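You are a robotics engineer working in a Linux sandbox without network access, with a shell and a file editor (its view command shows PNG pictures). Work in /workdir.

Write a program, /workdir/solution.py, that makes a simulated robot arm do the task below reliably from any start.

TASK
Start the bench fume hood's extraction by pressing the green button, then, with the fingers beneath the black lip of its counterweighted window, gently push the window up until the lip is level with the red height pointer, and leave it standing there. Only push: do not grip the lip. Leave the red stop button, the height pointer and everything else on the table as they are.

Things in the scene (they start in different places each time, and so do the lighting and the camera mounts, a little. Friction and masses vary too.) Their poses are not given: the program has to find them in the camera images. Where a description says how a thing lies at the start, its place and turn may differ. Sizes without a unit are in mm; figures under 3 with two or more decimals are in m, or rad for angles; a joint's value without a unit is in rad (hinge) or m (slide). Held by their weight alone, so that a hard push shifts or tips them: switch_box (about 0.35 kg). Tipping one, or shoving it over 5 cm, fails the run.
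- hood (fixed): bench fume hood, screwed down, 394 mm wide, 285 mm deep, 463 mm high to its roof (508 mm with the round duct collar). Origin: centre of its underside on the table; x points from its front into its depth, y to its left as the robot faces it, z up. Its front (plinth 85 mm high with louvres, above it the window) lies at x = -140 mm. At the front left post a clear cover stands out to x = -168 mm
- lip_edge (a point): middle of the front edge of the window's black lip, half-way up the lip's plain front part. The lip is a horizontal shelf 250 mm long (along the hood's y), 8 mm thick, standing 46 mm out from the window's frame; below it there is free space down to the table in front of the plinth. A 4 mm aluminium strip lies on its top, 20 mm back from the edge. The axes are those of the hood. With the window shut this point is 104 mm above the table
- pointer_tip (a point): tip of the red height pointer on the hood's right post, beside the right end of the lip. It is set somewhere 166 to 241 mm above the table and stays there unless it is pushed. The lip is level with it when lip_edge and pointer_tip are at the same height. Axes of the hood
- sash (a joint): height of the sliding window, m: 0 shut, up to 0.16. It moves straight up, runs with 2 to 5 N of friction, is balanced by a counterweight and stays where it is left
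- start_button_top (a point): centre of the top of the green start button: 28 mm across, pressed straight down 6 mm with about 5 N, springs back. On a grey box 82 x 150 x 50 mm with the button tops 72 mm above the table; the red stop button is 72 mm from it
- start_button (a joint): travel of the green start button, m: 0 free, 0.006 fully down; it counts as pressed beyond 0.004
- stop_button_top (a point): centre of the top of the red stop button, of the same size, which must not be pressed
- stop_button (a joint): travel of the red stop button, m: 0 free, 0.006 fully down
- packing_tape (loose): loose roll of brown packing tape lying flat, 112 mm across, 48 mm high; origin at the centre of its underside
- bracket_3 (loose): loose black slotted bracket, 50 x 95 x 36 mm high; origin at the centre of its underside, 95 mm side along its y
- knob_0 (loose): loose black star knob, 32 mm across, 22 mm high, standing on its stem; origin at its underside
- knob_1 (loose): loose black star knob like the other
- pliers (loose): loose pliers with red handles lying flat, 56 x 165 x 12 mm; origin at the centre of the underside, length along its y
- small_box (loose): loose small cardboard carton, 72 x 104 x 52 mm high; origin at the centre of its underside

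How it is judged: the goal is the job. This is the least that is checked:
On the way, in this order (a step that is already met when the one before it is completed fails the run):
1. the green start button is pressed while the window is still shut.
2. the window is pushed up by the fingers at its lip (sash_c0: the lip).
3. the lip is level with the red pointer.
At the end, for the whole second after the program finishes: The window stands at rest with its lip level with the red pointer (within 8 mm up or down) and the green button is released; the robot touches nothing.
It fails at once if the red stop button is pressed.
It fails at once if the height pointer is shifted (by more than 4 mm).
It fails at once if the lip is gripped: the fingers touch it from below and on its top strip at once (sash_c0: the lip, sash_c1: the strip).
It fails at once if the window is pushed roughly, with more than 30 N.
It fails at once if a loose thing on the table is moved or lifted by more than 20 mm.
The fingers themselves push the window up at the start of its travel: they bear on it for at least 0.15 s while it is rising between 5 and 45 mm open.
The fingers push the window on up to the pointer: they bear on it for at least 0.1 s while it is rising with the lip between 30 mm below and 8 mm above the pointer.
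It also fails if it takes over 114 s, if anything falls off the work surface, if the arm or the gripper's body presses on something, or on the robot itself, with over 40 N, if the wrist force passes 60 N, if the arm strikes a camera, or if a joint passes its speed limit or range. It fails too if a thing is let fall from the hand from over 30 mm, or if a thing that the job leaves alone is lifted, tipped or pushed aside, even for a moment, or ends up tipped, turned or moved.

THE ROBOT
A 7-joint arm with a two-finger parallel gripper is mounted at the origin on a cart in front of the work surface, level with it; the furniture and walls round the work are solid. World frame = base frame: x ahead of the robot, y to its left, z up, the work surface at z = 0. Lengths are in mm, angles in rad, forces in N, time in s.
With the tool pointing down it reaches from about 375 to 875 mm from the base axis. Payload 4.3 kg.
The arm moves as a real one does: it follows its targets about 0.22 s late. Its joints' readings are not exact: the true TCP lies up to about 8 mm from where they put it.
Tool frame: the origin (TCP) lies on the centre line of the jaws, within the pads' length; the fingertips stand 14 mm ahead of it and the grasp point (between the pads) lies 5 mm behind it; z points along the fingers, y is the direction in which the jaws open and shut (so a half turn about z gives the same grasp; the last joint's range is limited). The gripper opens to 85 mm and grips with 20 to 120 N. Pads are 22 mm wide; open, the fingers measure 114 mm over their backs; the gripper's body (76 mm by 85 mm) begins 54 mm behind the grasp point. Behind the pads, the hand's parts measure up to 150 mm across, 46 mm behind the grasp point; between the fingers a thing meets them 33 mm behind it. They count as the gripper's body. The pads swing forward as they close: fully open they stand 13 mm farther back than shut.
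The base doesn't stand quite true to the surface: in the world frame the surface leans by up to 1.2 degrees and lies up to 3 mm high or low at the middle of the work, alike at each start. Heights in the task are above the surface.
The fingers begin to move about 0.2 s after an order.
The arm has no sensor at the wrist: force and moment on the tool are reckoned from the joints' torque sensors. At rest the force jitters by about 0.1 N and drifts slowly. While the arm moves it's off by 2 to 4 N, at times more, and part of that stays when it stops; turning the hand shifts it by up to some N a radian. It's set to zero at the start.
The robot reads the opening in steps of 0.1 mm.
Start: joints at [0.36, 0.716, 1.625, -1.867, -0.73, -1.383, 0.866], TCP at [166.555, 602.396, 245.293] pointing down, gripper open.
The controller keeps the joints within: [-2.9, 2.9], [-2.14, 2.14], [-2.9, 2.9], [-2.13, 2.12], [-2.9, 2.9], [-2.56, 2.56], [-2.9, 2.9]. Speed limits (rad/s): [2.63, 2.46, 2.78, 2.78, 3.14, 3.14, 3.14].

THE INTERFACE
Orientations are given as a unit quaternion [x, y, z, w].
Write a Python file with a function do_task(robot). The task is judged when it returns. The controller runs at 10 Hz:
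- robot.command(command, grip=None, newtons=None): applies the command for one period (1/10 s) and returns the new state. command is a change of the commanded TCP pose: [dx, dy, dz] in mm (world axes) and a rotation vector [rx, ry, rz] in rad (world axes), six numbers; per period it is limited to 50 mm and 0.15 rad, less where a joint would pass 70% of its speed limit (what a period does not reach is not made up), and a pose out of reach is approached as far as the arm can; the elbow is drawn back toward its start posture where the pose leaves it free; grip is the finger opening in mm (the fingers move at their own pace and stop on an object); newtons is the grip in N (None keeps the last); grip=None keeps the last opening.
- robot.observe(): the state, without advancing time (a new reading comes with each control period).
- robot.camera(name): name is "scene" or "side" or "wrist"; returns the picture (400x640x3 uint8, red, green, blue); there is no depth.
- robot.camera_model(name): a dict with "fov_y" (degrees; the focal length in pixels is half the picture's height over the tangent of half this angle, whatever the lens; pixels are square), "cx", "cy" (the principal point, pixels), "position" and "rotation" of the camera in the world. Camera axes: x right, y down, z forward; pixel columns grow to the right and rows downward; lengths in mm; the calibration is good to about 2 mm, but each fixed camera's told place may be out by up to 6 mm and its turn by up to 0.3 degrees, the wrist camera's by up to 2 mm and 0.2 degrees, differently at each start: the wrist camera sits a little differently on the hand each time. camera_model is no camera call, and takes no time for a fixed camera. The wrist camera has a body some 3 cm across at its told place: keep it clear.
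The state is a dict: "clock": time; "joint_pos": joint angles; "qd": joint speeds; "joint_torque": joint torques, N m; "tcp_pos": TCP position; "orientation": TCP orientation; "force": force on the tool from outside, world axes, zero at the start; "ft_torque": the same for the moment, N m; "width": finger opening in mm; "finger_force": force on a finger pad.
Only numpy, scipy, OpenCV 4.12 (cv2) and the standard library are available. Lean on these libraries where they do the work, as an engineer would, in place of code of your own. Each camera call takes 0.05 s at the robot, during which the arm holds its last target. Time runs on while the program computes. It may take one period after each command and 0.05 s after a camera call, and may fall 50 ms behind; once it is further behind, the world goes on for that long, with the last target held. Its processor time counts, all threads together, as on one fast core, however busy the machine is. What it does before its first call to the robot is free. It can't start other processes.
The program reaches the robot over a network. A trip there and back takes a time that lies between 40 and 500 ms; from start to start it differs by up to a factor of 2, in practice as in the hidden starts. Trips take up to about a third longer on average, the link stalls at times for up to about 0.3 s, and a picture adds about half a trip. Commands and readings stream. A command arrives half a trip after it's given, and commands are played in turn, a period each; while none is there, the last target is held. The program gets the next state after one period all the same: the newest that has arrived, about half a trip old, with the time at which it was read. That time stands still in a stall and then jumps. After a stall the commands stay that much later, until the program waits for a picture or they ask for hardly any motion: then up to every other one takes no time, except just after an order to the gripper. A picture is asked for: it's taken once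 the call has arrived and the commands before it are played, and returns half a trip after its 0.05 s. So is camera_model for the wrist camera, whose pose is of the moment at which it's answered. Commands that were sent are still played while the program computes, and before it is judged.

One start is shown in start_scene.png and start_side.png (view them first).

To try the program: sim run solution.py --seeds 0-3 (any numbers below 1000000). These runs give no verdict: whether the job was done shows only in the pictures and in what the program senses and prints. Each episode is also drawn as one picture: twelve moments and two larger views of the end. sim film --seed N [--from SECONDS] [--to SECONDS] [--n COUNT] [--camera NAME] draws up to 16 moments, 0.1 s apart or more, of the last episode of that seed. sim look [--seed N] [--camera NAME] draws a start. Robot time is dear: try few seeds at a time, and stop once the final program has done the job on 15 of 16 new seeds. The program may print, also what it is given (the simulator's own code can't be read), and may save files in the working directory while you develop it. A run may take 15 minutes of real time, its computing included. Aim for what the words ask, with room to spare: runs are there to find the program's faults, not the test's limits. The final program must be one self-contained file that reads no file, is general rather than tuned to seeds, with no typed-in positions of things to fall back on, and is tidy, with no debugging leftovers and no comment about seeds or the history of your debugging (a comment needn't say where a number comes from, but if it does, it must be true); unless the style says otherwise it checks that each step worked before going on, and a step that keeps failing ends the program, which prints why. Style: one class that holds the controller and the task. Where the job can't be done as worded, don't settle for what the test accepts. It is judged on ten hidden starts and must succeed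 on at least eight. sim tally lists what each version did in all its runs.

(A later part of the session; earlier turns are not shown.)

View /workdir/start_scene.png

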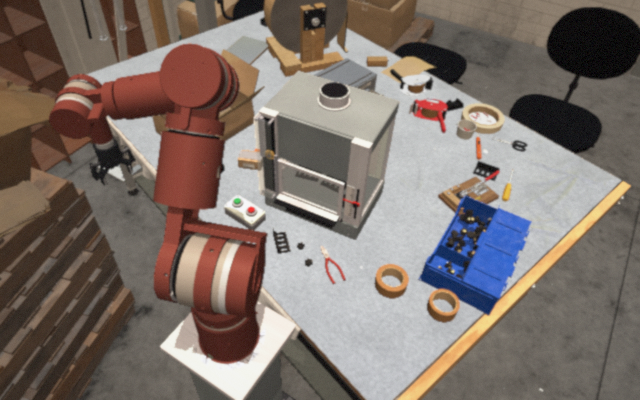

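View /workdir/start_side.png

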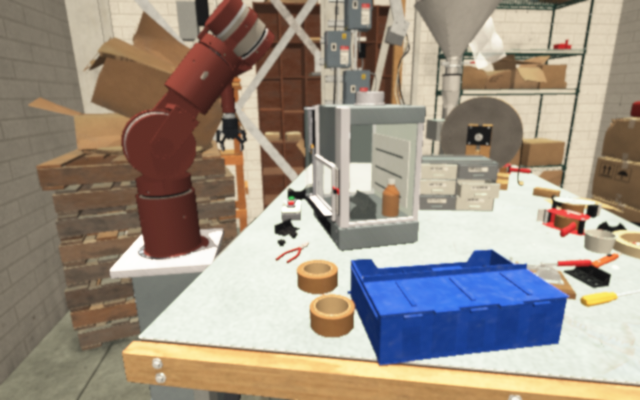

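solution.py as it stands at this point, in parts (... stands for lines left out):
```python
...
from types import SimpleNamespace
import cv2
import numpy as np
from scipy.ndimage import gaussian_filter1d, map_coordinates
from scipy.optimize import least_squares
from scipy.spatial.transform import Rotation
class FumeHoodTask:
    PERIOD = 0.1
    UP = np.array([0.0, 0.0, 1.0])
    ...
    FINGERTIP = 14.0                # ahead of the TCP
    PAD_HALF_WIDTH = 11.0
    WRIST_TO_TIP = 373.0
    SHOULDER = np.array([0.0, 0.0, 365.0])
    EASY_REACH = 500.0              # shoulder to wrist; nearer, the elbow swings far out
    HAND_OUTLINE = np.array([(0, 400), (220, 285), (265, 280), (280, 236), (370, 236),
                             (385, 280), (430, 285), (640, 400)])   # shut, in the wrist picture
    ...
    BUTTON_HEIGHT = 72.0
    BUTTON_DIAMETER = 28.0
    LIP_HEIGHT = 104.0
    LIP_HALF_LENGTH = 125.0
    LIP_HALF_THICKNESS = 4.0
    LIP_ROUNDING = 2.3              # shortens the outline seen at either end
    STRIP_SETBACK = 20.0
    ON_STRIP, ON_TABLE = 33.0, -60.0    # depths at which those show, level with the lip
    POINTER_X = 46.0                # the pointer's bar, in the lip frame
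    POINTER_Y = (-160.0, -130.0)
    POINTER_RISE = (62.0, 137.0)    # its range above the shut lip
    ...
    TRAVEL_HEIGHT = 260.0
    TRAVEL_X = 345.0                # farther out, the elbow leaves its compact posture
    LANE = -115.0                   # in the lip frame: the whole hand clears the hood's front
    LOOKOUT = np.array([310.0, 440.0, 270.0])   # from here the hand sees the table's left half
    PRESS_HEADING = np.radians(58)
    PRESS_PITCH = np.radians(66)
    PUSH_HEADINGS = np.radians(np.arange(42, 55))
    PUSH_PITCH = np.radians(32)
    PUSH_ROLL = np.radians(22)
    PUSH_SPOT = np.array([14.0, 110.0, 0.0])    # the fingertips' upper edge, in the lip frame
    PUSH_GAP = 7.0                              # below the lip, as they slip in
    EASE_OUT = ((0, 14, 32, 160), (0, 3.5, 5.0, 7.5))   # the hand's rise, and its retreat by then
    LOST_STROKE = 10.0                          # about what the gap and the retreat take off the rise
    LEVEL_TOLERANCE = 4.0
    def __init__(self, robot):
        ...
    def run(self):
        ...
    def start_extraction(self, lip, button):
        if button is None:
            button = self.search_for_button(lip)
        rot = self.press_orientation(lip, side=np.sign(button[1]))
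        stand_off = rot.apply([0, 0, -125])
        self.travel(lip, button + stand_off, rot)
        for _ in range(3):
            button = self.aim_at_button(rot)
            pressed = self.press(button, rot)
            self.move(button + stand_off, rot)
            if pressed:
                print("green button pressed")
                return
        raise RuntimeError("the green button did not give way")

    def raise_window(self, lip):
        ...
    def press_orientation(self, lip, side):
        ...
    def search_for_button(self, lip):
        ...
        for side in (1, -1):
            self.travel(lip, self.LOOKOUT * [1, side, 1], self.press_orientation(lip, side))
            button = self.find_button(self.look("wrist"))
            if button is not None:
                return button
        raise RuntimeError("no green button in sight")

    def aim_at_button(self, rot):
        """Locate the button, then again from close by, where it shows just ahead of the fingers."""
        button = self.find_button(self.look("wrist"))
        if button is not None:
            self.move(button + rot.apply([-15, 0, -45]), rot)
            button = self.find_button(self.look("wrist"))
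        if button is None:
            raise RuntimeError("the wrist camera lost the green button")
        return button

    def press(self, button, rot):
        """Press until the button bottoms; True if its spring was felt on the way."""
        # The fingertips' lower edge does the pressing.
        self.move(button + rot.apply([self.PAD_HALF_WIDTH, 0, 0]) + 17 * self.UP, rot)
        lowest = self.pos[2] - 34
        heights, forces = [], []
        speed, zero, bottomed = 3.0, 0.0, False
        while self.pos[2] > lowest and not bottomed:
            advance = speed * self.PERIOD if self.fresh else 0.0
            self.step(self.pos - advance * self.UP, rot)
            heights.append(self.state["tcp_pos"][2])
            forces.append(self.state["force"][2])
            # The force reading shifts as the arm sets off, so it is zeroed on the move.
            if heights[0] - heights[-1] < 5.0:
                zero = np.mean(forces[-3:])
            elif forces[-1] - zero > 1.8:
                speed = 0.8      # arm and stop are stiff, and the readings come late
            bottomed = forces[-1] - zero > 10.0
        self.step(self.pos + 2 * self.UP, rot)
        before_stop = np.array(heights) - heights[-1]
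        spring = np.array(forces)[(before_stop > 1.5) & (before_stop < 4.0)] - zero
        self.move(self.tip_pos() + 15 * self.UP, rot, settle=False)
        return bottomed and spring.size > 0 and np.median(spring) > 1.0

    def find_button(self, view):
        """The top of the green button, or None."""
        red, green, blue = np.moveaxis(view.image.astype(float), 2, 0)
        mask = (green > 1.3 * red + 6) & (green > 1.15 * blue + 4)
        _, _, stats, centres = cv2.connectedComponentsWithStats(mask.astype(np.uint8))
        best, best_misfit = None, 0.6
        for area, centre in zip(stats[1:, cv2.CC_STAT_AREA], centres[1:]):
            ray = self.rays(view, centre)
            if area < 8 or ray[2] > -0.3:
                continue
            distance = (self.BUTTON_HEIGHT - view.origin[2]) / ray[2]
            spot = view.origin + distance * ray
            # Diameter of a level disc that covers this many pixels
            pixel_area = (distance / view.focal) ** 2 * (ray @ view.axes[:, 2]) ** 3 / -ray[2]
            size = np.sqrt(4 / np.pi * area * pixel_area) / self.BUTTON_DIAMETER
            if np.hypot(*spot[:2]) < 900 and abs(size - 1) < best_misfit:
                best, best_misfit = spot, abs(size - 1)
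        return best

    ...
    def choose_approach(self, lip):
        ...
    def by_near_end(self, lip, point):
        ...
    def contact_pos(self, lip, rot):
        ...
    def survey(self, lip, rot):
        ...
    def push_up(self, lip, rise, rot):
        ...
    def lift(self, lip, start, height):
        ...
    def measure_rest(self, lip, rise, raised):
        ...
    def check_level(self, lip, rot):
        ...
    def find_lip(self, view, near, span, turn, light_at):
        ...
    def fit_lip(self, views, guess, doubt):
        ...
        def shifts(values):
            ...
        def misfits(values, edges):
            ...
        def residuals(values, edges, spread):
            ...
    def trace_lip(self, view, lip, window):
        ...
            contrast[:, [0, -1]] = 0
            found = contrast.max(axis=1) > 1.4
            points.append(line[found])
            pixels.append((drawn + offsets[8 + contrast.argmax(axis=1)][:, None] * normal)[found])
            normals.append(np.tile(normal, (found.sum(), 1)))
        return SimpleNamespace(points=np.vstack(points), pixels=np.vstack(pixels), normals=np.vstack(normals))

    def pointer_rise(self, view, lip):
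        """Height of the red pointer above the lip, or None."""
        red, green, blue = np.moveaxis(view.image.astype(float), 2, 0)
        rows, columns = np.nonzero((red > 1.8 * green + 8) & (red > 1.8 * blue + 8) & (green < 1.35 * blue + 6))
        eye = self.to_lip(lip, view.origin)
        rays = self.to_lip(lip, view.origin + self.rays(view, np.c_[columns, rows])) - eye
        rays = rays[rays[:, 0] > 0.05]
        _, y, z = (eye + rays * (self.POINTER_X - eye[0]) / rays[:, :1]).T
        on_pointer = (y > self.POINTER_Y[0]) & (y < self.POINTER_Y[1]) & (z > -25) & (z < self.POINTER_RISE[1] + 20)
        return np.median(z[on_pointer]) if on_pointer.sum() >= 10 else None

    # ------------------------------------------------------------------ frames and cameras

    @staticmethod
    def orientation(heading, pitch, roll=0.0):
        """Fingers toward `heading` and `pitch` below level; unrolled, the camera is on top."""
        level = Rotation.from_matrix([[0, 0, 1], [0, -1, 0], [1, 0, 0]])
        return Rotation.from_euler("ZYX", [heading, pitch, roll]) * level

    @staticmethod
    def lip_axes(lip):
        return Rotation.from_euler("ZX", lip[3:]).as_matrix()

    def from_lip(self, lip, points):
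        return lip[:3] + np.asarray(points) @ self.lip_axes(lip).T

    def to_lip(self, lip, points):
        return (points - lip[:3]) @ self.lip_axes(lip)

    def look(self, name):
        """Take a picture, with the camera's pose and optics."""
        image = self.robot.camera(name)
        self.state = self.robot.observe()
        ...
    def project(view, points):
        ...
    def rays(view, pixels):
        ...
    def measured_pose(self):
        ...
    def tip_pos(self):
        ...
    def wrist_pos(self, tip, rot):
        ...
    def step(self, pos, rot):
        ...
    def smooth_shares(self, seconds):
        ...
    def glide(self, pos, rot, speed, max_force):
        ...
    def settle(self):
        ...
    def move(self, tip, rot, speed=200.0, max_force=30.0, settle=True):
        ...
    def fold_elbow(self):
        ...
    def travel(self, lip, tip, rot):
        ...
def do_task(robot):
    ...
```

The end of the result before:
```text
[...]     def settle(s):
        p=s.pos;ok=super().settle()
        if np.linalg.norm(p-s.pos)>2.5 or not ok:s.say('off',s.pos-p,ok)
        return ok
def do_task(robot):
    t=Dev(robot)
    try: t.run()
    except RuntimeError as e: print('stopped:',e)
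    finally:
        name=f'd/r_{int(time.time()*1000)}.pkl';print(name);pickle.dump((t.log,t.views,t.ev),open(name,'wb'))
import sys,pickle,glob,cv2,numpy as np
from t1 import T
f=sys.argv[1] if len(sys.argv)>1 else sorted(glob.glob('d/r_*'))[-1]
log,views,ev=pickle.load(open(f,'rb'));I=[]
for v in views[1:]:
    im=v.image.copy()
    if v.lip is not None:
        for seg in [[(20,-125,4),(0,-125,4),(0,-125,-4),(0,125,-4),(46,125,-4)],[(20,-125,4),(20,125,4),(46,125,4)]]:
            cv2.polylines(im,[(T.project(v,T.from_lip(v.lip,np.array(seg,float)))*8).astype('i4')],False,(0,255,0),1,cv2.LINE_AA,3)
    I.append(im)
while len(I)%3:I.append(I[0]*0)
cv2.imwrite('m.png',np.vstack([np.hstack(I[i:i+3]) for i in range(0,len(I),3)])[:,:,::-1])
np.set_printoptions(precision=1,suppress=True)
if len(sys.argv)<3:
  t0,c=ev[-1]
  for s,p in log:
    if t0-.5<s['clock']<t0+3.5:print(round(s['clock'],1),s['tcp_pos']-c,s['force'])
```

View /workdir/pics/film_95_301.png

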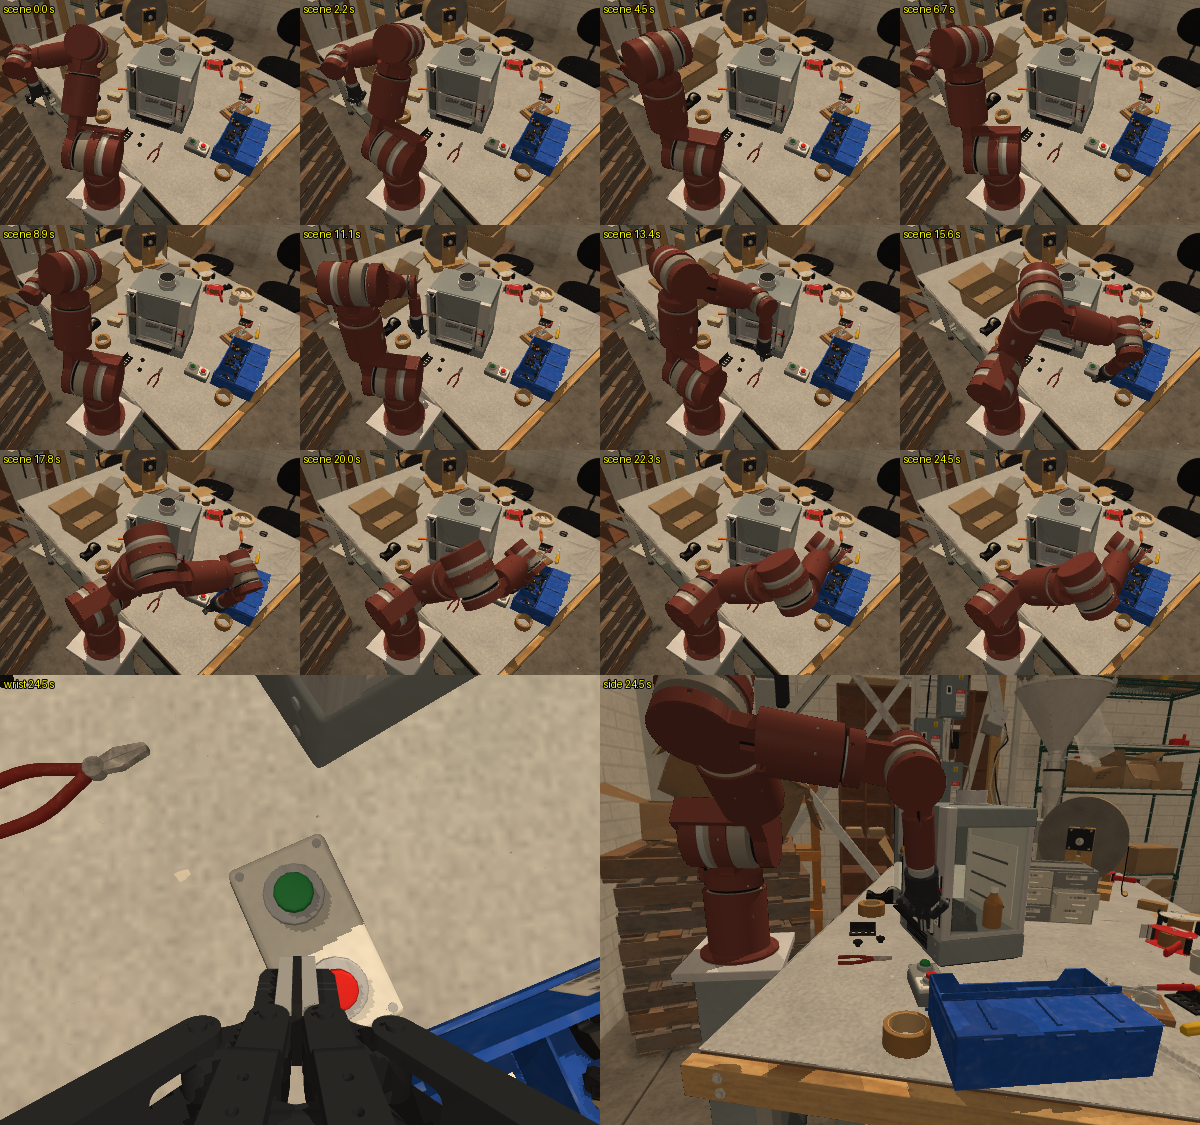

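```bash
cd /workdir && cat solution.py wrap.txt > dev.py && sim run dev.py --seeds 301 2>&1 | tail -20; cat t1.py
```

```text
seed 301: ran (24.4 s, 0.1 s of it while the program computed)
  peaks (forces smoothed over 0.04 s; joint_speed as a share of its limit): {'wrist_N': 2.58, 'joint_speed': 0.62}
  printed:
    stopped: the wrist camera lost the green button
    d/r_1799224908475.pkl
seed 301 drawn, picture: /workdir/pics/film_96_301.png
1 run
import pickle,glob,cv2,time,numpy as np
from types import SimpleNamespace as N
from solution import *
import kin
np.set_printoptions(precision=2,suppress=True,linewidth=170)
T=FumeHoodTask.__new__(FumeHoodTask);T.mirror=np.ones(3)
def V(im,m): return N(image=im,origin=m['position'],axes=Rotation.from_quat(m['rotation']).as_matrix(),focal=200/np.tan(np.radians(m['fov_y'])/2),centre=np.array([m['cx'],m['cy']]))
if __name__=='__main__':
  print((T.orientation(.3,.5,-.2)*(kin.ori(.3,.5)*Rotation.from_rotvec([0,0,-.2])).inv()).magnitude())
  for f in sorted(glob.glob('d/s_*')):
    v=V(*pickle.load(open(f,'rb'))['scene']);t=time.process_time()
    l=T.find_lip(v,np.array([600,0,104,0,0.]),200,np.radians(24));b=T.find_button(v);print(l,b,None if b is None else T.to_lip(l,b),round(time.process_time()-t,2))
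  L,P=pickle.load(open(sorted(glob.glob('d/g_*'))[-1],'rb'));W={i:V(P[i][1],P[i][2]) for i in range(len(P))}
  for i in (1,2,3):print(T.find_button(W[i],True))
  near=np.array([533,24,104,-.17,0])
  for ids in [(7,),(8,),(9,),(12,),(8,12),(7,9),(8,7,12,9)]:
    t=time.process_time();l=T.find_lip(W[ids[0]],near,45,np.radians(6));vs=[W[i] for i in ids]
    l1,_=T.fit_lip(vs[:1],l,[15,15,6,.05,.01]);l2,sh=T.fit_lip(vs,l1,[15,15,10,.05,.02])
    print(ids,l[:4],l2[:3],np.degrees(l2[3:]),sh[:,:3].ravel(),np.array([T.pointer_rise(v,l2+s) for v,s in zip(vs,sh)]),round(time.process_time()-t,2))
  out=[];sh_=[]
  for v,s in zip(vs,sh):
    e=T.trace_lip(v,l2+s,4);r=((T.project(v,T.from_lip(l2+s,e.points))-e.pixels)*e.normals).sum(1);print(r[::3],r[-22:])
    y,z=np.meshgrid(np.arange(-115,-200,-.2),np.arange(150,95,-.2));uv=T.project(v,T.from_lip(l2+s,np.stack([y*0+46,y,z],-1))).astype('f4');im=cv2.remap(v.image,uv,None,cv2.INTER_CUBIC)
    im[::50]=0;im[:,25::50]=0;out.append(im)
  cv2.imwrite('m.png',np.vstack([np.hstack(out[:2]),np.hstack(out[2:])])[...,::-1])
```

```bash
cd /workdir && cat > b1.py <<'E'
import sys
from t1 import *
log,views,ev=pickle.load(open(sys.argv[1],'rb'))
for view in views:
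    red, green, blue = np.moveaxis(view.image.astype(float), 2, 0)
    mask = (green > 1.3 * red + 6) & (green > 1.15 * blue + 4)
    _, _, stats, centres = cv2.connectedComponentsWithStats(mask.astype(np.uint8))
    print('view',view.t,view.origin,T.find_button(view))
    for area, centre in zip(stats[1:, cv2.CC_STAT_AREA], centres[1:]):
        ray = T.rays(view, centre)
        if area<4: continue
        distance = (72 - view.origin[2]) / ray[2]
        spot = view.origin + distance * ray
        pixel_area = (distance / view.focal) ** 2 * (ray @ view.axes[:, 2]) ** 3 / -ray[2]
        print('  ',area,centre,spot,np.sqrt(4 / np.pi * area * abs(pixel_area)) / 28, view.image[int(centre[1]),int(centre[0])])
I=[v.image for v in views]
while len(I)%2:I.append(I[0]*0)
cv2.imwrite('m.png',np.vstack([np.hstack(I[i:i+2]) for i in range(0,len(I),2)])[:,:,::-1])
E
python3 b1.py d/r_1799224908475.pkl
```

View /workdir/m.png

```text
view 0.3667 [-502.61 -577.01 1404.21] None
   6 [385.5 247. ] [ 548.41 -292.21   72.  ] 0.3865371289386142 [ 74 105  68]
view 7.9167 [317.13 431.24 431.03] None
view 17.775 [ 314.47 -427.95  430.28] [ 550.39 -286.78   72.  ]
   372 [480.04  34.65] [ 550.39 -286.78   72.  ] 0.8486787693743333 [60 88 58]
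view 23.025 [ 536.46 -323.58  346.9 ] None
```

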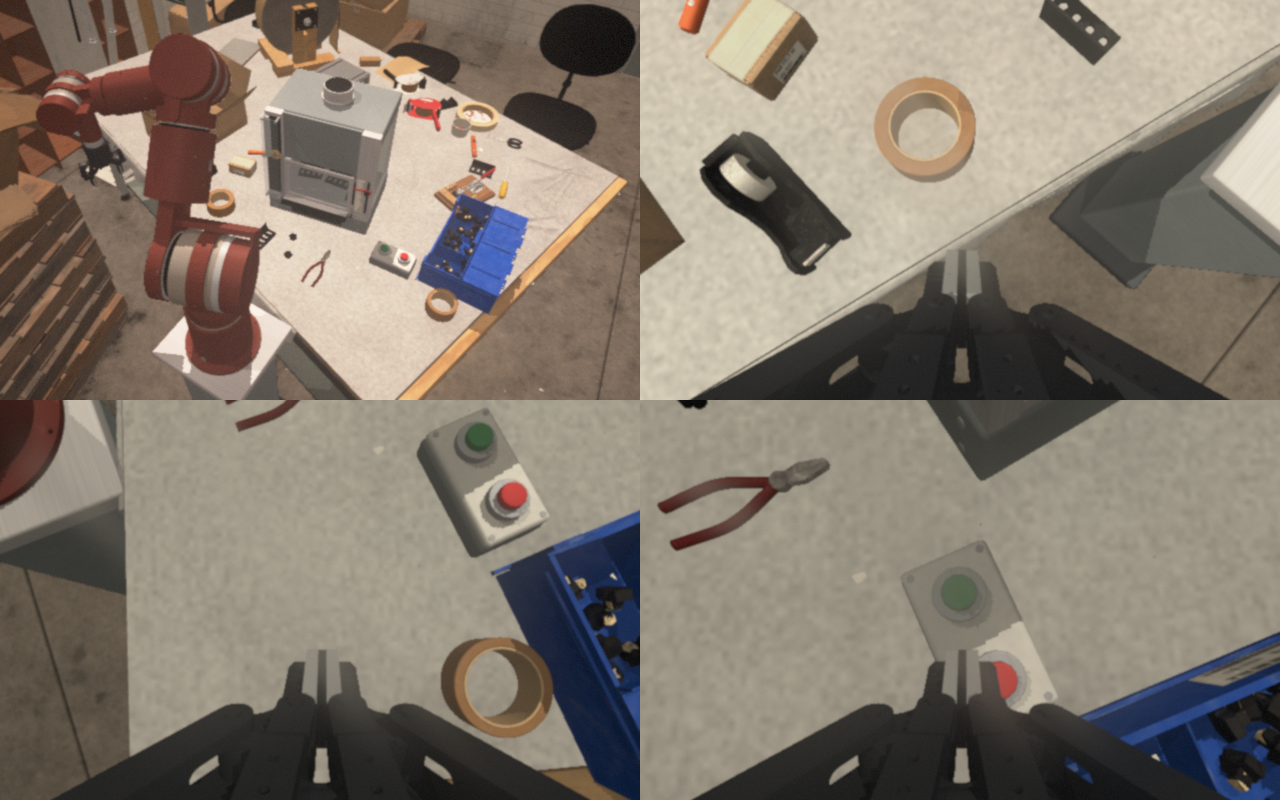

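```bash
cd /workdir && cat > b2.py <<'E'
from t1 import *
log,views,ev=pickle.load(open('d/r_1799224908475.pkl','rb'))
a,b=views[2].image,views[3].image
print(b[188:198,313:323].mean((0,1)),b[160:165,300:305].mean((0,1)),a[30:40,475:485].mean((0,1)))
# veil = darkest value over the wrist views
print(cv2.blur(np.min([v.image for v in views[1:]],0),(5,5))[270:400:20,200:460:20,1])
fs=sorted(glob.glob('d/r_*'));print(len(fs))
I=[]
for f in fs:
    try: log,views,ev=pickle.load(open(f,'rb'))
    except Exception as e: print(f,e);continue
    print(f,len(views),[v.lip is not None for v in views],hasattr(views[0],'mirror'))
    I.append(cv2.resize(views[min(3,len(views)-1)].image,(400,250)))
while len(I)%4:I.append(I[0]*0)
cv2.imwrite('m.png',np.vstack([np.hstack(I[i:i+4]) for i in range(0,len(I),4)])[:,:,::-1])
s=pickle.load(open(sorted(glob.glob('d/s_*'))[0],'rb'));print(s.keys())
E
python3 b2.py; sed -n 292,304p solution.py; cat p0.py
```

View /workdir/m.png

```text
[84.81 99.03 76.67] [130.16 125.04 111.68] [60.43 87.59 58.12]
[[148 142 148 144 139  57  78  98  80 110 106 103 100]
 [147 146 143 102 108  62  58 106  73 100 104 101  99]
 [141  59  48  98  46  44  39  53  54  91  46  48  97]
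 [ 46  45  41  39  40  36  29  38  40  40  35  42  45]
 [ 40  37  37  38  37  34  93  32  39  39  33  30  36]
 [ 98  25  29  35  35  25  95  22  35  36  29  24  38]
 [ 29  29  34  29  34  26  26  20  33  25  33  17  21]]
18
d/r_1799221891265.pkl 8 [False, False, False, True, True, True, True, True] False
d/r_1799222030753.pkl 3 [False, False, False] False
d/r_1799222049528.pkl 4 [False, False, False, False] False
d/r_1799222107958.pkl 8 [False, False, False, True, True, True, True, True] False
d/r_1799222159444.pkl 9 [False, False, False, True, True, True, True, True, True] False
d/r_1799222408231.pkl 6 [False, False, False, True, True, True] False
d/r_1799222563096.pkl 6 [False, False, False, True, True, True] False
d/r_1799222745988.pkl 7 [False, False, False, False, True, True, True] False
d/r_1799222925302.pkl 8 [False, False, False, True, True, True, True, True] False
d/r_1799223179869.pkl 8 [False, False, False, True, True, True, True, True] False
d/r_1799223211209.pkl 8 [False, False, False, True, True, True, True, True] False
d/r_1799223233435.pkl 9 [False, False, False, False, True, True, True, True, True] False
d/r_1799223419279.pkl 8 [False, False, False, True, True, True, True, True] False
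d/r_1799223660930.pkl 6 [False, False, False, True, True, True] False
d/r_1799223920388.pkl 11 [False, False, False, True, True, True, True, True, True, True, True] False
d/r_1799224492943.pkl 8 [False, False, False, True, True, True, True, True] True
d/r_1799224619022.pkl 8 [False, False, False, True, True, True, True, True] True
d/r_1799224908475.pkl 4 [False, False, False, False] True
dict_keys(['scene', 'side'])
        grid = grid.reshape(-1, 3)
        best, best_score = None, 0.22
        for yaw in near[3] + np.arange(-turn, turn + 1e-6, np.radians(2)):
            pose = np.r_[near[:3], yaw, 0.0]
            pixels = self.project(view, self.from_lip(pose, grid)).astype(np.float32)
            pixels = pixels.reshape(len(ticks), len(ticks), 2)
            plan, tint = (cv2.remap(layer, pixels, None, cv2.INTER_LINEAR, borderMode=cv2.BORDER_REPLICATE)
                          for layer in (light, colour))
            black, *lights = (np.roll(plan, -round(depth / cell), axis=0) for depth in (12, *light_at))
            tints = [np.roll(tint, -round(depth / cell), axis=0) for depth in (12, self.ON_STRIP)]
            evidence = np.tanh((np.min(lights, axis=0) - black) / 1.5) - np.mean(tints, axis=0)
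            score = cv2.blur(evidence, (int(2 * self.LIP_HALF_LENGTH / cell), 3))[inner][:, inner]
            i, j = np.unravel_index(score.argmax(), score.shape)
import pickle, time
def do_task(robot):
    out={n:(robot.camera(n),robot.camera_model(n)) for n in ("scene","side")}
    pickle.dump(out,open(f'd/s_{int(time.time()*1000)}.pkl','wb'))
```

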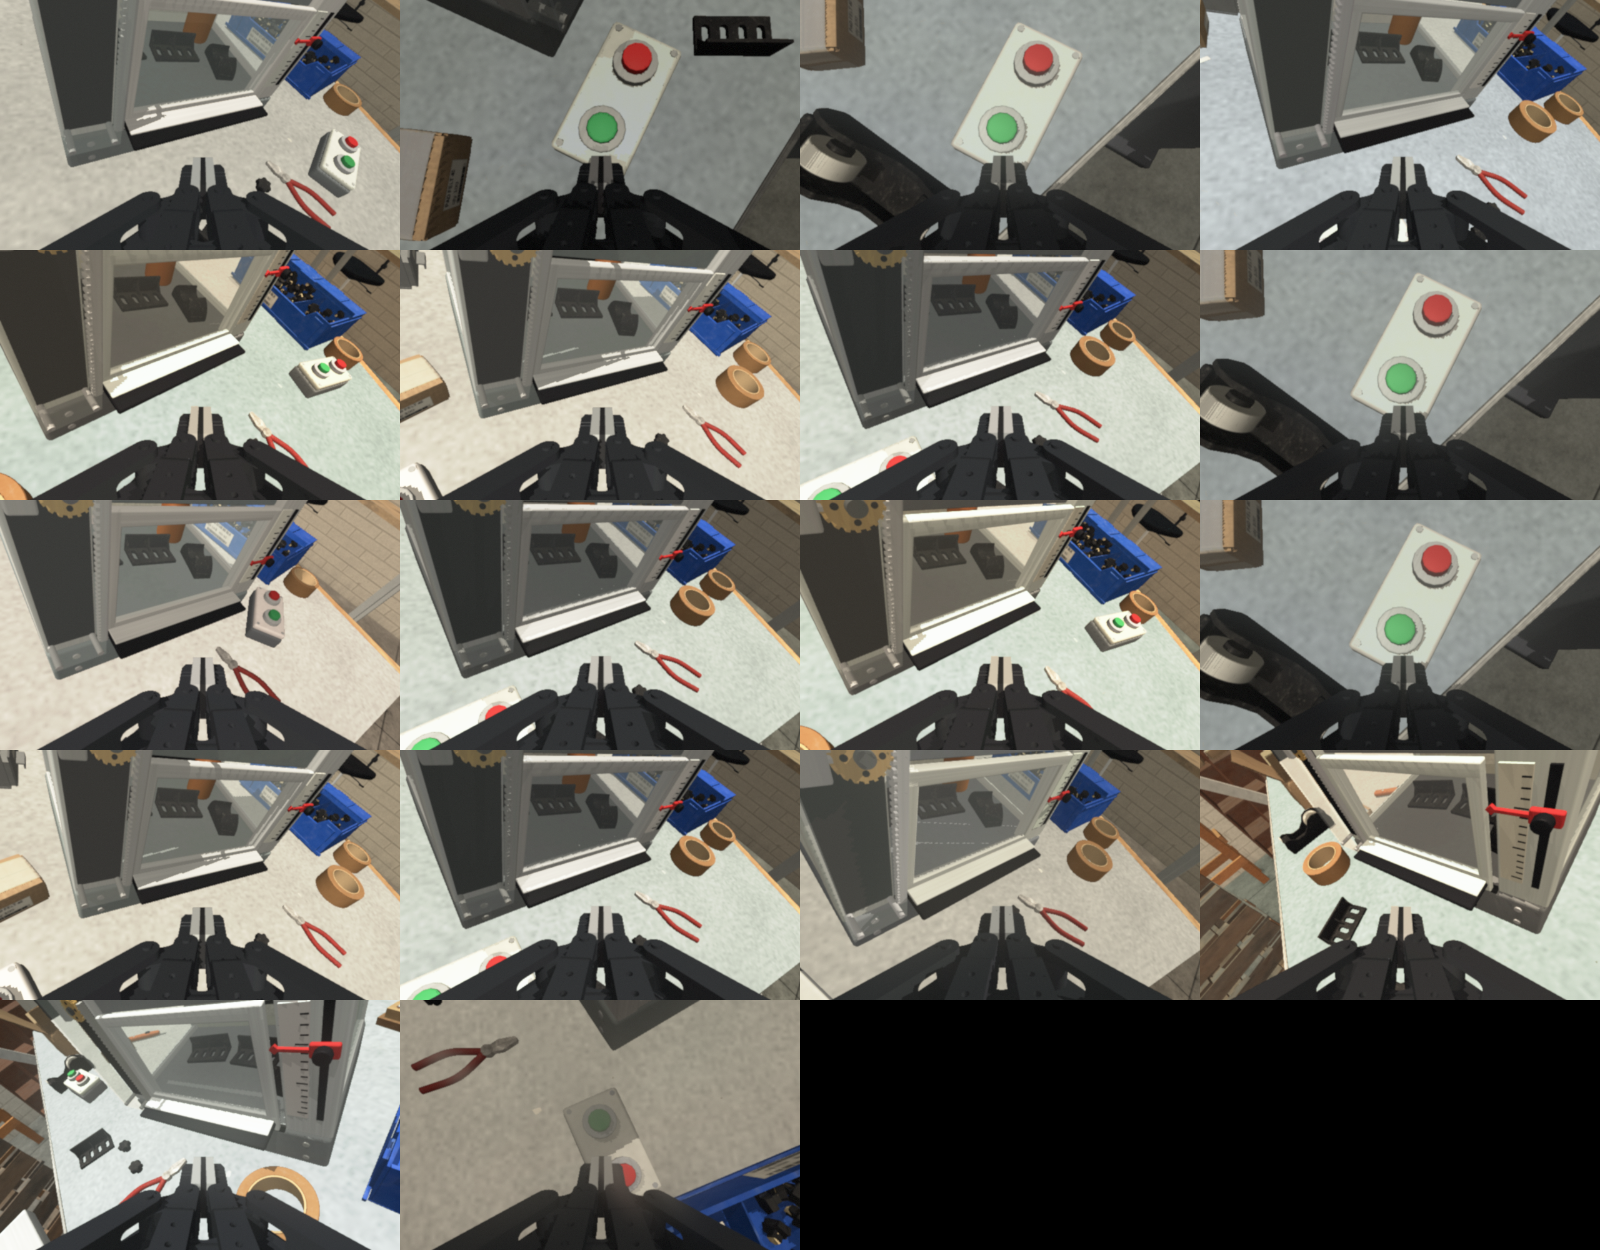

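```bash
cd /workdir && cat > b3.py <<'E'
from t1 import *
def cands(view,floor=0.05):
    im=cv2.GaussianBlur(view.image.astype(np.float32),(0,0),0.7)
    cast=np.median(im[::4,::4].reshape(-1,3),axis=0)
    r,g,b=np.moveaxis(im*(cast.mean()/cast),2,0)
    t=((g-np.maximum(r,b))/(g+30)).astype(np.float32)
    mask=t>np.maximum(0.5*cv2.dilate(t,np.ones((9,9))),floor)
    n,lab,stats,centres=cv2.connectedComponentsWithStats(mask.astype(np.uint8))
    out=[]
    for k in range(1,n):
        area=stats[k,4];ray=T.rays(view,centres[k])
        if area<8 or ray[2]>-.3:continue
        d=(72-view.origin[2])/ray[2];spot=view.origin+d*ray
        size=np.sqrt(4/np.pi*area*(d/view.focal)**2*(ray@view.axes[:,2])**3/-ray[2])/28
        if np.hypot(*spot[:2])<900 and abs(size-1)<.6: out.append((round(float(t[lab==k].mean()),3),round(size,2),spot[:2].round(1).tolist()))
    return sorted(out,reverse=True)
if __name__=='__main__':
  for f in sorted(glob.glob('d/s_*')+glob.glob('d/old/s_*')):
    v=V(*pickle.load(open(f,'rb'))['scene']);print(T.find_button(v),cands(v)[:3])
  for f in sorted(glob.glob('d/r_*')):
    log,views,ev=pickle.load(open(f,'rb'));print(f)
    for v in views:
        if v.lip is None: print('  ',T.find_button(v),cands(v)[:3])
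E
python3 b3.py | sed 's/np.float64//g'
```

```text
[ 346.84 -235.65   72.  ] [(0.252, (0.85), [346.7, -235.2])]
[373.02 332.85  72.  ] [(0.293, (0.85), [373.2, 332.9]), (0.054, (0.66), [608.4, 430.5])]
[ 509.16 -284.76   72.  ] [(0.311, (0.88), [509.6, -285.0])]
[536.67 425.4   72.  ] [(0.263, (0.85), [536.3, 425.8])]
[ 354.42 -258.93   72.  ] [(0.287, (0.93), [354.6, -259.2])]
[ 459.35 -324.24   72.  ] [(0.317, (0.89), [458.8, -324.1])]
[416.88 252.75  72.  ] [(0.309, (0.92), [416.9, 252.8])]
[464.67 270.59  72.  ] [(0.267, (0.88), [464.5, 270.5])]
[ 445.02 -322.34   72.  ] [(0.286, (0.85), [444.3, -321.7])]
None []
[ 418.51 -275.39   72.  ] [(0.234, (0.86), [418.5, -275.4])]
[ 424.73 -250.15   72.  ] [(0.259, (0.89), [424.7, -249.8])]
[500.19 365.35  72.  ] [(0.203, (0.81), [500.2, 365.3])]
[441.76 298.01  72.  ] [(0.185, (0.94), [442.3, 298.6])]
[ 507.49 -257.49   72.  ] [(0.292, (0.84), [508.0, -257.4])]
[ 415.34 -330.7    72.  ] [(0.32, (0.9), [415.0, -330.6])]
[482.05 399.92  72.  ] [(0.3, (0.94), [481.1, 400.0])]
[464.28 400.5   72.  ] [(0.261, (0.97), [463.2, 401.2])]
[400.37 344.85  72.  ] [(0.253, (0.89), [399.9, 344.9])]
[537.64 308.56  72.  ] [(0.31, (0.89), [537.4, 308.1])]
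None []
[504.98 363.45  72.  ] [(0.26, (0.84), [504.5, 363.6])]
[ 482.34 -297.87   72.  ] [(0.244, (0.84), [482.5, -297.5])]
[592.95 299.56  72.  ] [(0.265, (0.93), [593.7, 300.0])]
[370.99 323.76  72.  ] [(0.288, (0.84), [371.2, 323.6])]
[478.7 403.6  72. ] [(0.277, (0.92), [479.2, 405.1])]
[445.95 326.86  72.  ] [(0.253, (0.86), [446.8, 326.2])]
[532.71 315.15  72.  ] [(0.27, (0.78), [531.8, 314.3])]
[ 464.56 -348.87   72.  ] [(0.236, (0.9), [464.6, -348.9])]
[ 340.91 -339.31   72.  ] [(0.272, (0.85), [340.9, -339.5])]
[498.23 287.33  72.  ] [(0.269, (0.84), [498.3, 286.4])]
[ 419.7  -294.76   72.  ] [(0.299, (0.86), [419.1, -295.3])]
[ 432.47 -345.55   72.  ] [(0.282, (0.91), [432.1, -345.7])]
[ 384.09 -288.86   72.  ] [(0.31, (0.89), [383.8, -289.3])]
[ 453.27 -328.34   72.  ] [(0.286, (0.89), [453.6, -328.5])]
[480.73 362.42  72.  ] [(0.269, (0.85), [480.3, 363.5])]
[379.69 276.84  72.  ] [(0.276, (0.86), [379.1, 276.7])]
[395.72 284.83  72.  ] [(0.278, (0.86), [395.1, 284.9])]
[ 403.01 -274.75   72.  ] [(0.297, (0.9), [403.2, -275.0])]
[481.68 290.43  72.  ] [(0.288, (0.78), [482.2, 290.7])]
[510.85 360.16  72.  ] [(0.281, (0.85), [511.8, 361.4])]
[ 394.15 -302.92   72.  ] [(0.284, (0.86), [394.8, -302.2])]
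[467.94 411.36  72.  ] [(0.231, (0.65), [468.3, 412.5])]
[ 320.3  -300.96   72.  ] [(0.29, (0.87), [319.7, -301.3])]
[373.69 339.61  72.  ] [(0.26, (0.87), [373.5, 340.4])]
[ 392.69 -329.79   72.  ] [(0.264, (0.88), [392.3, -330.3])]
None []
[ 521.64 -180.92   72.  ] [(0.238, (0.86), [521.7, -181.0])]
[471.45 358.21  72.  ] [(0.274, (0.91), [471.2, 358.1])]
None []
[514.42 355.13  72.  ] [(0.22, (0.88), [515.4, 355.7])]
[431.14 345.63  72.  ] [(0.217, (0.86), [432.3, 346.5])]
[ 503.51 -240.98   72.  ] [(0.247, (0.93), [503.2, -240.4])]
[ 534.58 -279.6    72.  ] [(0.3, (0.87), [533.6, -280.0])]
None []
None [(0.1, (0.84), [399.5, 332.8])]
[422.79 342.51  72.  ] [(0.29, (0.83), [422.4, 342.3])]
[507.95 398.32  72.  ] [(0.274, (0.86), [507.9, 398.3])]
[ 352.01 -302.83   72.  ] [(0.234, (0.85), [351.9, -303.2])]
None []
[516.96 372.43  72.  ] [(0.282, (0.81), [517.2, 371.3])]
[ 469.83 -240.5    72.  ] [(0.248, (0.91), [470.2, -240.5])]
[ 392.69 -252.     72.  ] [(0.292, (0.89), [393.9, -251.6])]
[489.4  396.19  72.  ] [(0.264, (0.91), [489.1, 397.5])]
d/r_1799221891265.pkl
   [ 346.7  -235.16   72.  ] [(0.254, (0.85), [346.7, -235.2])]
   [ 362.92 -235.05   72.  ] [(0.29, (0.8), [362.9, -235.1])]
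   [ 361.57 -233.24   72.  ] [(0.294, (0.77), [361.6, -233.2])]
d/r_1799222030753.pkl
   [464.67 270.59  72.  ] [(0.266, (0.88), [464.5, 270.5])]
   [475.   282.27  72.  ] [(0.329, (0.96), [474.9, 282.3])]
   [475.44 281.56  72.  ] [(0.331, (0.95), [475.5, 281.6])]
d/r_1799222049528.pkl
   None []
   [411.71 425.54  72.  ] [(0.282, (0.96), [411.7, 425.4])]
   [411.06 425.47  72.  ] [(0.287, (0.95), [411.2, 425.5])]
   [411.57 425.23  72.  ] [(0.298, (0.95), [411.6, 425.2])]
d/r_1799222107958.pkl
   [416.88 252.75  72.  ] [(0.308, (0.92), [416.9, 252.8])]
   [416.45 257.38  72.  ] [(0.351, (0.95), [416.5, 257.4])]
   [416.77 256.68  72.  ] [(0.354, (0.95), [416.7, 256.7])]
d/r_1799222159444.pkl
   [ 445.02 -322.34   72.  ] [(0.287, (0.85), [444.3, -321.7])]
   [ 442.51 -318.81   72.  ] [(0.357, (0.97), [442.5, -318.8])]
   [ 441.6  -319.31   72.  ] [(0.36, (0.97), [441.6, -319.3])]
d/r_1799222408231.pkl
   [536.67 425.4   72.  ] [(0.263, (0.85), [536.3, 425.8])]
   [541.4  428.44  72.  ] [(0.281, (0.94), [541.4, 428.4])]
   [542.23 427.5   72.  ] [(0.273, (0.94), [542.2, 427.5])]
d/r_1799222563096.pkl
   [464.67 270.59  72.  ] [(0.266, (0.88), [464.5, 270.5])]
   [475.   282.27  72.  ] [(0.329, (0.96), [474.9, 282.3])]
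   [475.44 281.56  72.  ] [(0.331, (0.95), [475.5, 281.6])]
d/r_1799222745988.pkl
   None []
   [411.71 425.52  72.  ] [(0.284, (0.96), [411.7, 425.4])]
   [410.65 424.67  72.  ] [(0.288, (0.95), [410.7, 424.7])]
   [411.6  425.24  72.  ] [(0.297, (0.95), [411.6, 425.2])]
d/r_1799222925302.pkl
   [ 424.41 -249.99   72.  ] [(0.255, (0.91), [424.4, -250.0])]
   [ 444.51 -248.97   72.  ] [(0.284, (0.96), [444.5, -249.0])]
   [ 443.84 -248.8    72.  ] [(0.287, (0.96), [443.8, -248.8])]
d/r_1799223179869.pkl
   [464.67 270.59  72.  ] [(0.266, (0.88), [464.5, 270.5])]
   [474.99 282.23  72.  ] [(0.328, (0.96), [474.9, 282.3])]
   [475.46 281.54  72.  ] [(0.331, (0.95), [475.5, 281.6])]
d/r_1799223211209.pkl
   [ 445.02 -322.34   72.  ] [(0.287, (0.85), [444.3, -321.7])]
   [ 442.5  -318.71   72.  ] [(0.357, (0.96), [442.5, -318.7])]
   [ 441.65 -319.29   72.  ] [(0.36, (0.97), [441.6, -319.3])]
d/r_1799223233435.pkl
   None []
   [411.71 425.56  72.  ] [(0.284, (0.96), [411.7, 425.4])]
   [411.01 425.24  72.  ] [(0.288, (0.95), [411.0, 425.2])]
   [411.62 425.23  72.  ] [(0.299, (0.95), [411.6, 425.2])]
d/r_1799223419279.pkl
   [536.67 425.4   72.  ] [(0.263, (0.85), [536.3, 425.8])]
   [541.39 428.49  72.  ] [(0.28, (0.94), [541.4, 428.4])]
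   [542.07 427.84  72.  ] [(0.272, (0.94), [542.1, 427.9])]
d/r_1799223660930.pkl
   [464.67 270.59  72.  ] [(0.266, (0.88), [464.5, 270.5])]
   [475.18 282.44  72.  ] [(0.331, (0.96), [475.2, 282.5])]
   [475.53 281.61  72.  ] [(0.331, (0.95), [475.5, 281.6])]
d/r_1799223920388.pkl
   [445.47 322.21  72.  ] [(0.272, (0.91), [444.5, 322.5])]
   [445.3  337.01  72.  ] [(0.269, (0.95), [445.3, 337.0])]
   [445.59 336.17  72.  ] [(0.271, (0.95), [445.6, 336.2])]
d/r_1799224492943.pkl
   [ 445.02 -322.34   72.  ] [(0.287, (0.85), [444.3, -321.7])]
   [ 442.63 -318.93   72.  ] [(0.357, (0.97), [442.6, -318.9])]
   [ 441.91 -319.54   72.  ] [(0.36, (0.97), [441.9, -319.5])]
d/r_1799224619022.pkl
   [482.05 399.92  72.  ] [(0.296, (0.96), [481.3, 400.6])]
   [488.23 419.5   72.  ] [(0.303, (0.94), [488.2, 419.5])]
   [488.75 418.73  72.  ] [(0.31, (0.94), [488.7, 418.7])]
d/r_1799224908475.pkl
   None [(0.134, (0.89), [544.5, -290.2])]
   None []
   [ 550.39 -286.78   72.  ] [(0.173, (1.04), [548.5, -288.3])]
   None [(0.096, (0.96), [547.2, -285.9])]
```

```bash
cd /workdir && cp solution.py v_before_haze.py && python3 - <<'E'
s=open('solution.py').read()
old=s[s.index('    def aim_at_button'):s.index('    def press(self')]
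new='''    def aim_at_button(self, button, rot):
        """Locate the button, then again from close by, where it shows just ahead of the fingers."""
        for viewpoint in (rot.apply([0, 0, -125]), rot.apply([-15, 0, -45])):
            for aside in (0, -20, -40):      # out from behind a smudge on the lens
                self.move(button + viewpoint + [aside, 0, 0], rot, speed=150)
                seen = self.find_button(self.look("wrist"))
                if seen is not None:
                    break
            else:
                raise RuntimeError("the wrist camera lost the green button")
            button = seen
        return button

'''
s=s.replace(old,new)
s=s.replace("button = self.aim_at_button(rot)","button = self.aim_at_button(button, rot)")
s=s.replace('''        red, green, blue = np.moveaxis(view.image.astype(float), 2, 0)
        mask = (green > 1.3 * red + 6) & (green > 1.15 * blue + 4)
        _, _, stats, centres = cv2.connectedComponentsWithStats(mask.astype(np.uint8))
        best, best_misfit = None, 0.6
        for area, centre in zip(stats[1:, cv2.CC_STAT_AREA], centres[1:]):
''','''        red, green, blue = self.colours(view)
        greenness = (green - np.maximum(red, blue)) / (green + 30)
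        mask = greenness > np.maximum(cv2.dilate(greenness, np.ones((9, 9))) / 2, 0.05)
        _, labels, stats, centres = cv2.connectedComponentsWithStats(mask.astype(np.uint8))
        areas = stats[1:, cv2.CC_STAT_AREA]
        greens = np.bincount(labels[mask], greenness[mask])[1:] / areas
        best, best_green = None, 0.065
        for area, centre, mean_green in zip(areas, centres[1:], greens):
''')
s=s.replace('''            if np.hypot(*spot[:2]) < 900 and abs(size - 1) < best_misfit:
                best, best_misfit = spot, abs(size - 1)
''','''            if np.hypot(*spot[:2]) < 900 and 0.5 < size < 1.4 and mean_green > best_green:
                best, best_green = spot, mean_green
''')
old=s[s.index('    def pointer_rise'):s.index('    # ------------------------------------------------------------------ frames')]
new='''    def pointer_rise(self, view, lip):
        """Height of the red pointer above the lip, or None."""
        red, green, blue = self.colours(view)
        # Brown and orange hold more green than blue, which counts against them.
        redness = (red - np.maximum(green, blue) - 2 * np.maximum(green - blue, 0)) / (red + 30)
        rows, columns = np.nonzero(redness > 0.07)
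        eye = self.to_lip(lip, view.origin)
        rays = self.to_lip(lip, view.origin + self.rays(view, np.c_[columns, rows])) - eye
        _, y, z = (eye + rays * (self.POINTER_X - eye[0]) / np.maximum(rays[:, :1], 0.01)).T
        in_range = (y > self.POINTER_Y[0]) & (y < self.POINTER_Y[1]) & (z > -25) & (z < self.POINTER_RISE[1] + 20)
        if in_range.sum() < 10:
            return None
        heights, strengths = z[in_range], redness[rows, columns][in_range]
        return np.median(heights[strengths > np.sort(strengths)[-10] / 2])

'''
s=s.replace(old,new)
s=s.replace('''    @staticmethod
    def project(view''','''    @staticmethod
    def colours(view):
        """Red, green and blue, smoothed and rid of the light's colour cast."""
        image = cv2.GaussianBlur(view.image.astype(np.float32), (0, 0), 0.7)
        cast = np.median(image[::4, ::4], axis=(0, 1))
        return np.moveaxis(image * (cast.mean() / cast), 2, 0)

    @staticmethod
    def project(view''')
open('solution.py','w').write(s)
E
cat > b4.py <<'E'
from t1 import *
import v_before_haze as O, copy
TO=O.FumeHoodTask.__new__(O.FumeHoodTask)
rng=np.random.default_rng(0)
def smudge(v,c,a,s=45):
    w=copy.copy(v);y,x=np.mgrid[:400,:640];al=a*np.exp(-((x-c[0])**2+(y-c[1])**2)/2/s**2)[...,None]
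    w.image=(v.image*(1-al)+al*np.maximum(v.image.mean((0,1))*1.2,130)).astype('u1');return w
f1=lambda r:'  None' if r is None else '%6.1f'%r
for f in sorted(glob.glob('d/r_*')):
    log,views,ev=pickle.load(open(f,'rb'));print(f)
    for v in views:
        if v.lip is None: continue
        T.mirror=TO.mirror=getattr(v,'mirror',np.ones(3))
        o=TO.pointer_rise(v,v.lip);n=T.pointer_rise(v,v.lip);line=f1(o)+f1(n)+' |'
        if o is not None:
            c=T.project(v,T.from_lip(v.lip,[46,-145,o]))
            for a in (.35,.5,.65): w=smudge(v,c+rng.normal(0,10,2),a);line+=f1(TO.pointer_rise(w,v.lip))+f1(T.pointer_rise(w,v.lip))+' |'
        c=T.project(v,T.from_lip(v.lip,T.mirror*[15,120,0]))
        for a in (0,.35,.5):
            w=smudge(v,c,a)
            try: l,_=T.fit_lip([w],v.lip+[0,0,2,0,0],[1,1,5,.002,.002]);line+=' %.1f'%(l[2]-v.lip[2])
            except RuntimeError: line+=' FAIL'
        print(line)
E
python3 b4.py
```

```text
d/r_1799221891265.pkl
 126.0 127.0 | 127.1 127.1 |  None 127.0 |  None 127.0 | 1.8 1.9 2.2
  None  None | 0.3 0.2 0.6
  None  None | 1.3 1.3 1.3
  13.4  13.6 |  13.9  13.6 |  None  13.7 |  None  13.9 | 1.5 1.5 1.5
   1.2   1.4 |   1.0   1.4 |  None   1.5 |  None   1.4 | -0.3 -0.3 1.5
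d/r_1799222030753.pkl
d/r_1799222049528.pkl
d/r_1799222107958.pkl
 139.9 139.9 | 141.0 139.9 |  None 139.9 |  None 140.9 | -0.3 -0.3 2.0
  None  None | -0.1 -0.1 0.2
  None  None | 1.3 1.2 1.2
  13.0  13.1 |  13.3  13.0 |  None  13.1 |  None  13.3 | 1.5 1.5 1.5
   0.5   0.5 |  -0.2   0.5 |  None   0.5 |  None   0.5 | 0.4 0.3 0.3
d/r_1799222159444.pkl
 131.2 131.2 | 131.7 131.5 |  None 131.6 |  None 131.9 | 2.4 2.6 2.6
  None  None | -0.4 -0.4 -0.4
  None  None | 1.2 1.1 1.1
  11.0  11.2 |  11.5  11.4 |  None  11.4 |  None  11.8 | -2.1 -2.1 -2.1
   6.3   6.3 |   6.1   6.3 |  None   6.4 |  None   6.5 | 1.4 1.5 1.6
   3.8   3.8 |   4.3   3.9 |  None   3.9 |  None   3.8 | -1.3 -1.3 -1.3
d/r_1799222408231.pkl
 108.1 108.1 | 108.2 108.2 |  None 108.2 |  None 108.2 | 0.0 0.0 -0.0
  None  None | -0.1 -0.1 -0.1
  None  None | -0.0 -0.0 -0.0
d/r_1799222563096.pkl
  86.0  86.0 |  86.3  86.3 |  None  86.3 |  None  86.3 | -0.0 -0.1 -0.1
  None  None | -0.2 -0.3 -0.3
  None  None | 0.0 0.0 0.0
d/r_1799222745988.pkl
 116.8 116.5 |  None 116.8 |  None 116.6 |  None 116.9 | 0.0 -0.0 0.0
  None  None | -0.2 -0.2 -0.1
  None  None | -0.0 -0.0 -0.0
d/r_1799222925302.pkl
  74.7  74.7 |  None  74.8 |  None  74.8 |  None  74.8 | 0.0 -0.0 -0.0
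  None  None | -0.1 -0.2 -0.1
  None  None | -0.0 -0.0 -0.0
  12.8  12.8 |  13.4  12.8 |  None  12.8 |  None  13.1 | 0.1 0.0 0.1
   1.5   1.6 |  None   1.7 |  None   1.7 |  None   1.8 | 0.1 0.1 0.1
d/r_1799223179869.pkl
  85.9  86.0 |  86.2  86.1 |  None  86.2 |  None  86.2 | -0.0 -0.1 -0.1
  None  None | -0.2 -0.3 -0.3
  None  None | 0.0 0.0 0.1
  12.9  13.0 |  13.1  13.1 |  None  13.0 |  None  13.4 | 0.1 0.2 0.2
   1.6   1.6 |   1.3   2.0 |  None   2.0 |  None   2.0 | 0.2 0.2 0.1
d/r_1799223211209.pkl
 128.8 128.8 | 129.1 129.1 |  None 129.1 |  None 129.3 | -0.0 -0.1 -0.1
  None  None | -0.1 -0.1 -0.2
  None  None | -0.0 -0.0 -0.1
  14.3  14.3 |  14.3  14.3 |  14.3  14.6 |  None  14.6 | 0.1 0.1 0.1
   1.8   2.3 |   1.4   1.8 |  None   2.1 |  None   1.8 | 0.2 0.1 0.1
d/r_1799223233435.pkl
 116.7 116.7 |  None 116.7 |  None 116.9 |  None 116.9 | -0.1 -0.0 -0.0
  None  None | -0.2 -0.3 -0.2
  None  None | -0.0 0.0 -0.0
  14.4  14.2 |  15.1  14.6 |  None  14.6 |  None  14.5 | 0.1 0.1 0.1
   1.1   1.6 |  None   1.6 |  None   1.6 |  None   1.7 | 0.1 0.0 -0.0
d/r_1799223419279.pkl
 107.8 107.9 | 108.5 108.0 |  None 108.2 |  None 108.3 | -0.0 0.0 0.0
  None  None | -0.1 -0.1 -0.1
  None  None | -0.1 -0.1 -0.1
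  15.5  15.8 |  16.0  15.8 |  16.2  15.8 |  None  15.9 | 0.1 0.1 0.1
   1.7   1.8 |   1.3   1.7 |  None   1.7 |  None   1.5 | 0.1 0.1 0.1
d/r_1799223660930.pkl
  85.9  86.0 |  86.3  86.2 |  None  86.2 |  None  86.5 | 0.1 -0.1 -0.1
  None  None | -0.3 -0.3 -0.3
  None  None | 0.1 0.0 0.0
d/r_1799223920388.pkl
  94.4  94.5 |  94.8  94.6 |  None  94.6 |  None  94.6 | 0.0 -0.1 -0.1
  None  None | -0.1 -0.1 -0.1
  None  None | -0.0 -0.0 0.0
  13.0  12.8 |  12.9  13.1 |  None  13.1 |  None  13.5 | -0.0 -0.0 -0.0
   5.2   5.1 |   5.3   5.1 |  None   5.1 |  None   5.1 | 0.3 0.1 0.2
   5.6   5.7 |   5.1   5.7 |  None   5.7 |  None   5.6 | -0.1 -0.1 -0.1
   5.6   5.6 |   3.5   5.3 |  None   5.3 |  None   5.3 | 0.0 0.0 0.0
  -0.9  -0.9 |  -1.0  -0.8 |  None  -0.7 |  None  -0.8 | 0.2 0.1 0.1
d/r_1799224492943.pkl
 130.9 131.0 | 131.2 131.1 | 132.0 131.2 |  None 131.4 | 0.0 -0.0 -0.0
  None  None | -0.1 -0.1 -0.1
  None  None | -0.1 -0.0 -0.0
  13.2  13.3 |  13.6  13.4 |  14.3  13.8 |  13.8  14.3 | -0.1 -0.1 -0.1
   0.9   0.9 |   1.2   1.1 |   1.8   1.2 |  None   1.2 | 0.3 0.3 0.2
d/r_1799224619022.pkl
 130.0 130.1 | 131.2 130.3 | 130.8 130.4 |  None 130.7 | 0.1 0.0 0.1
  None  None | -0.1 -0.1 -0.1
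  None  None | 0.0 0.0 0.0
  14.0  14.0 |  14.9  14.7 |  14.9  14.6 |  14.8  14.4 | -0.1 -0.1 -0.1
   0.7   0.4 |   1.0   0.5 |  None   0.7 |  None   0.7 | 0.3 0.2 0.2
d/r_1799224908475.pkl
```

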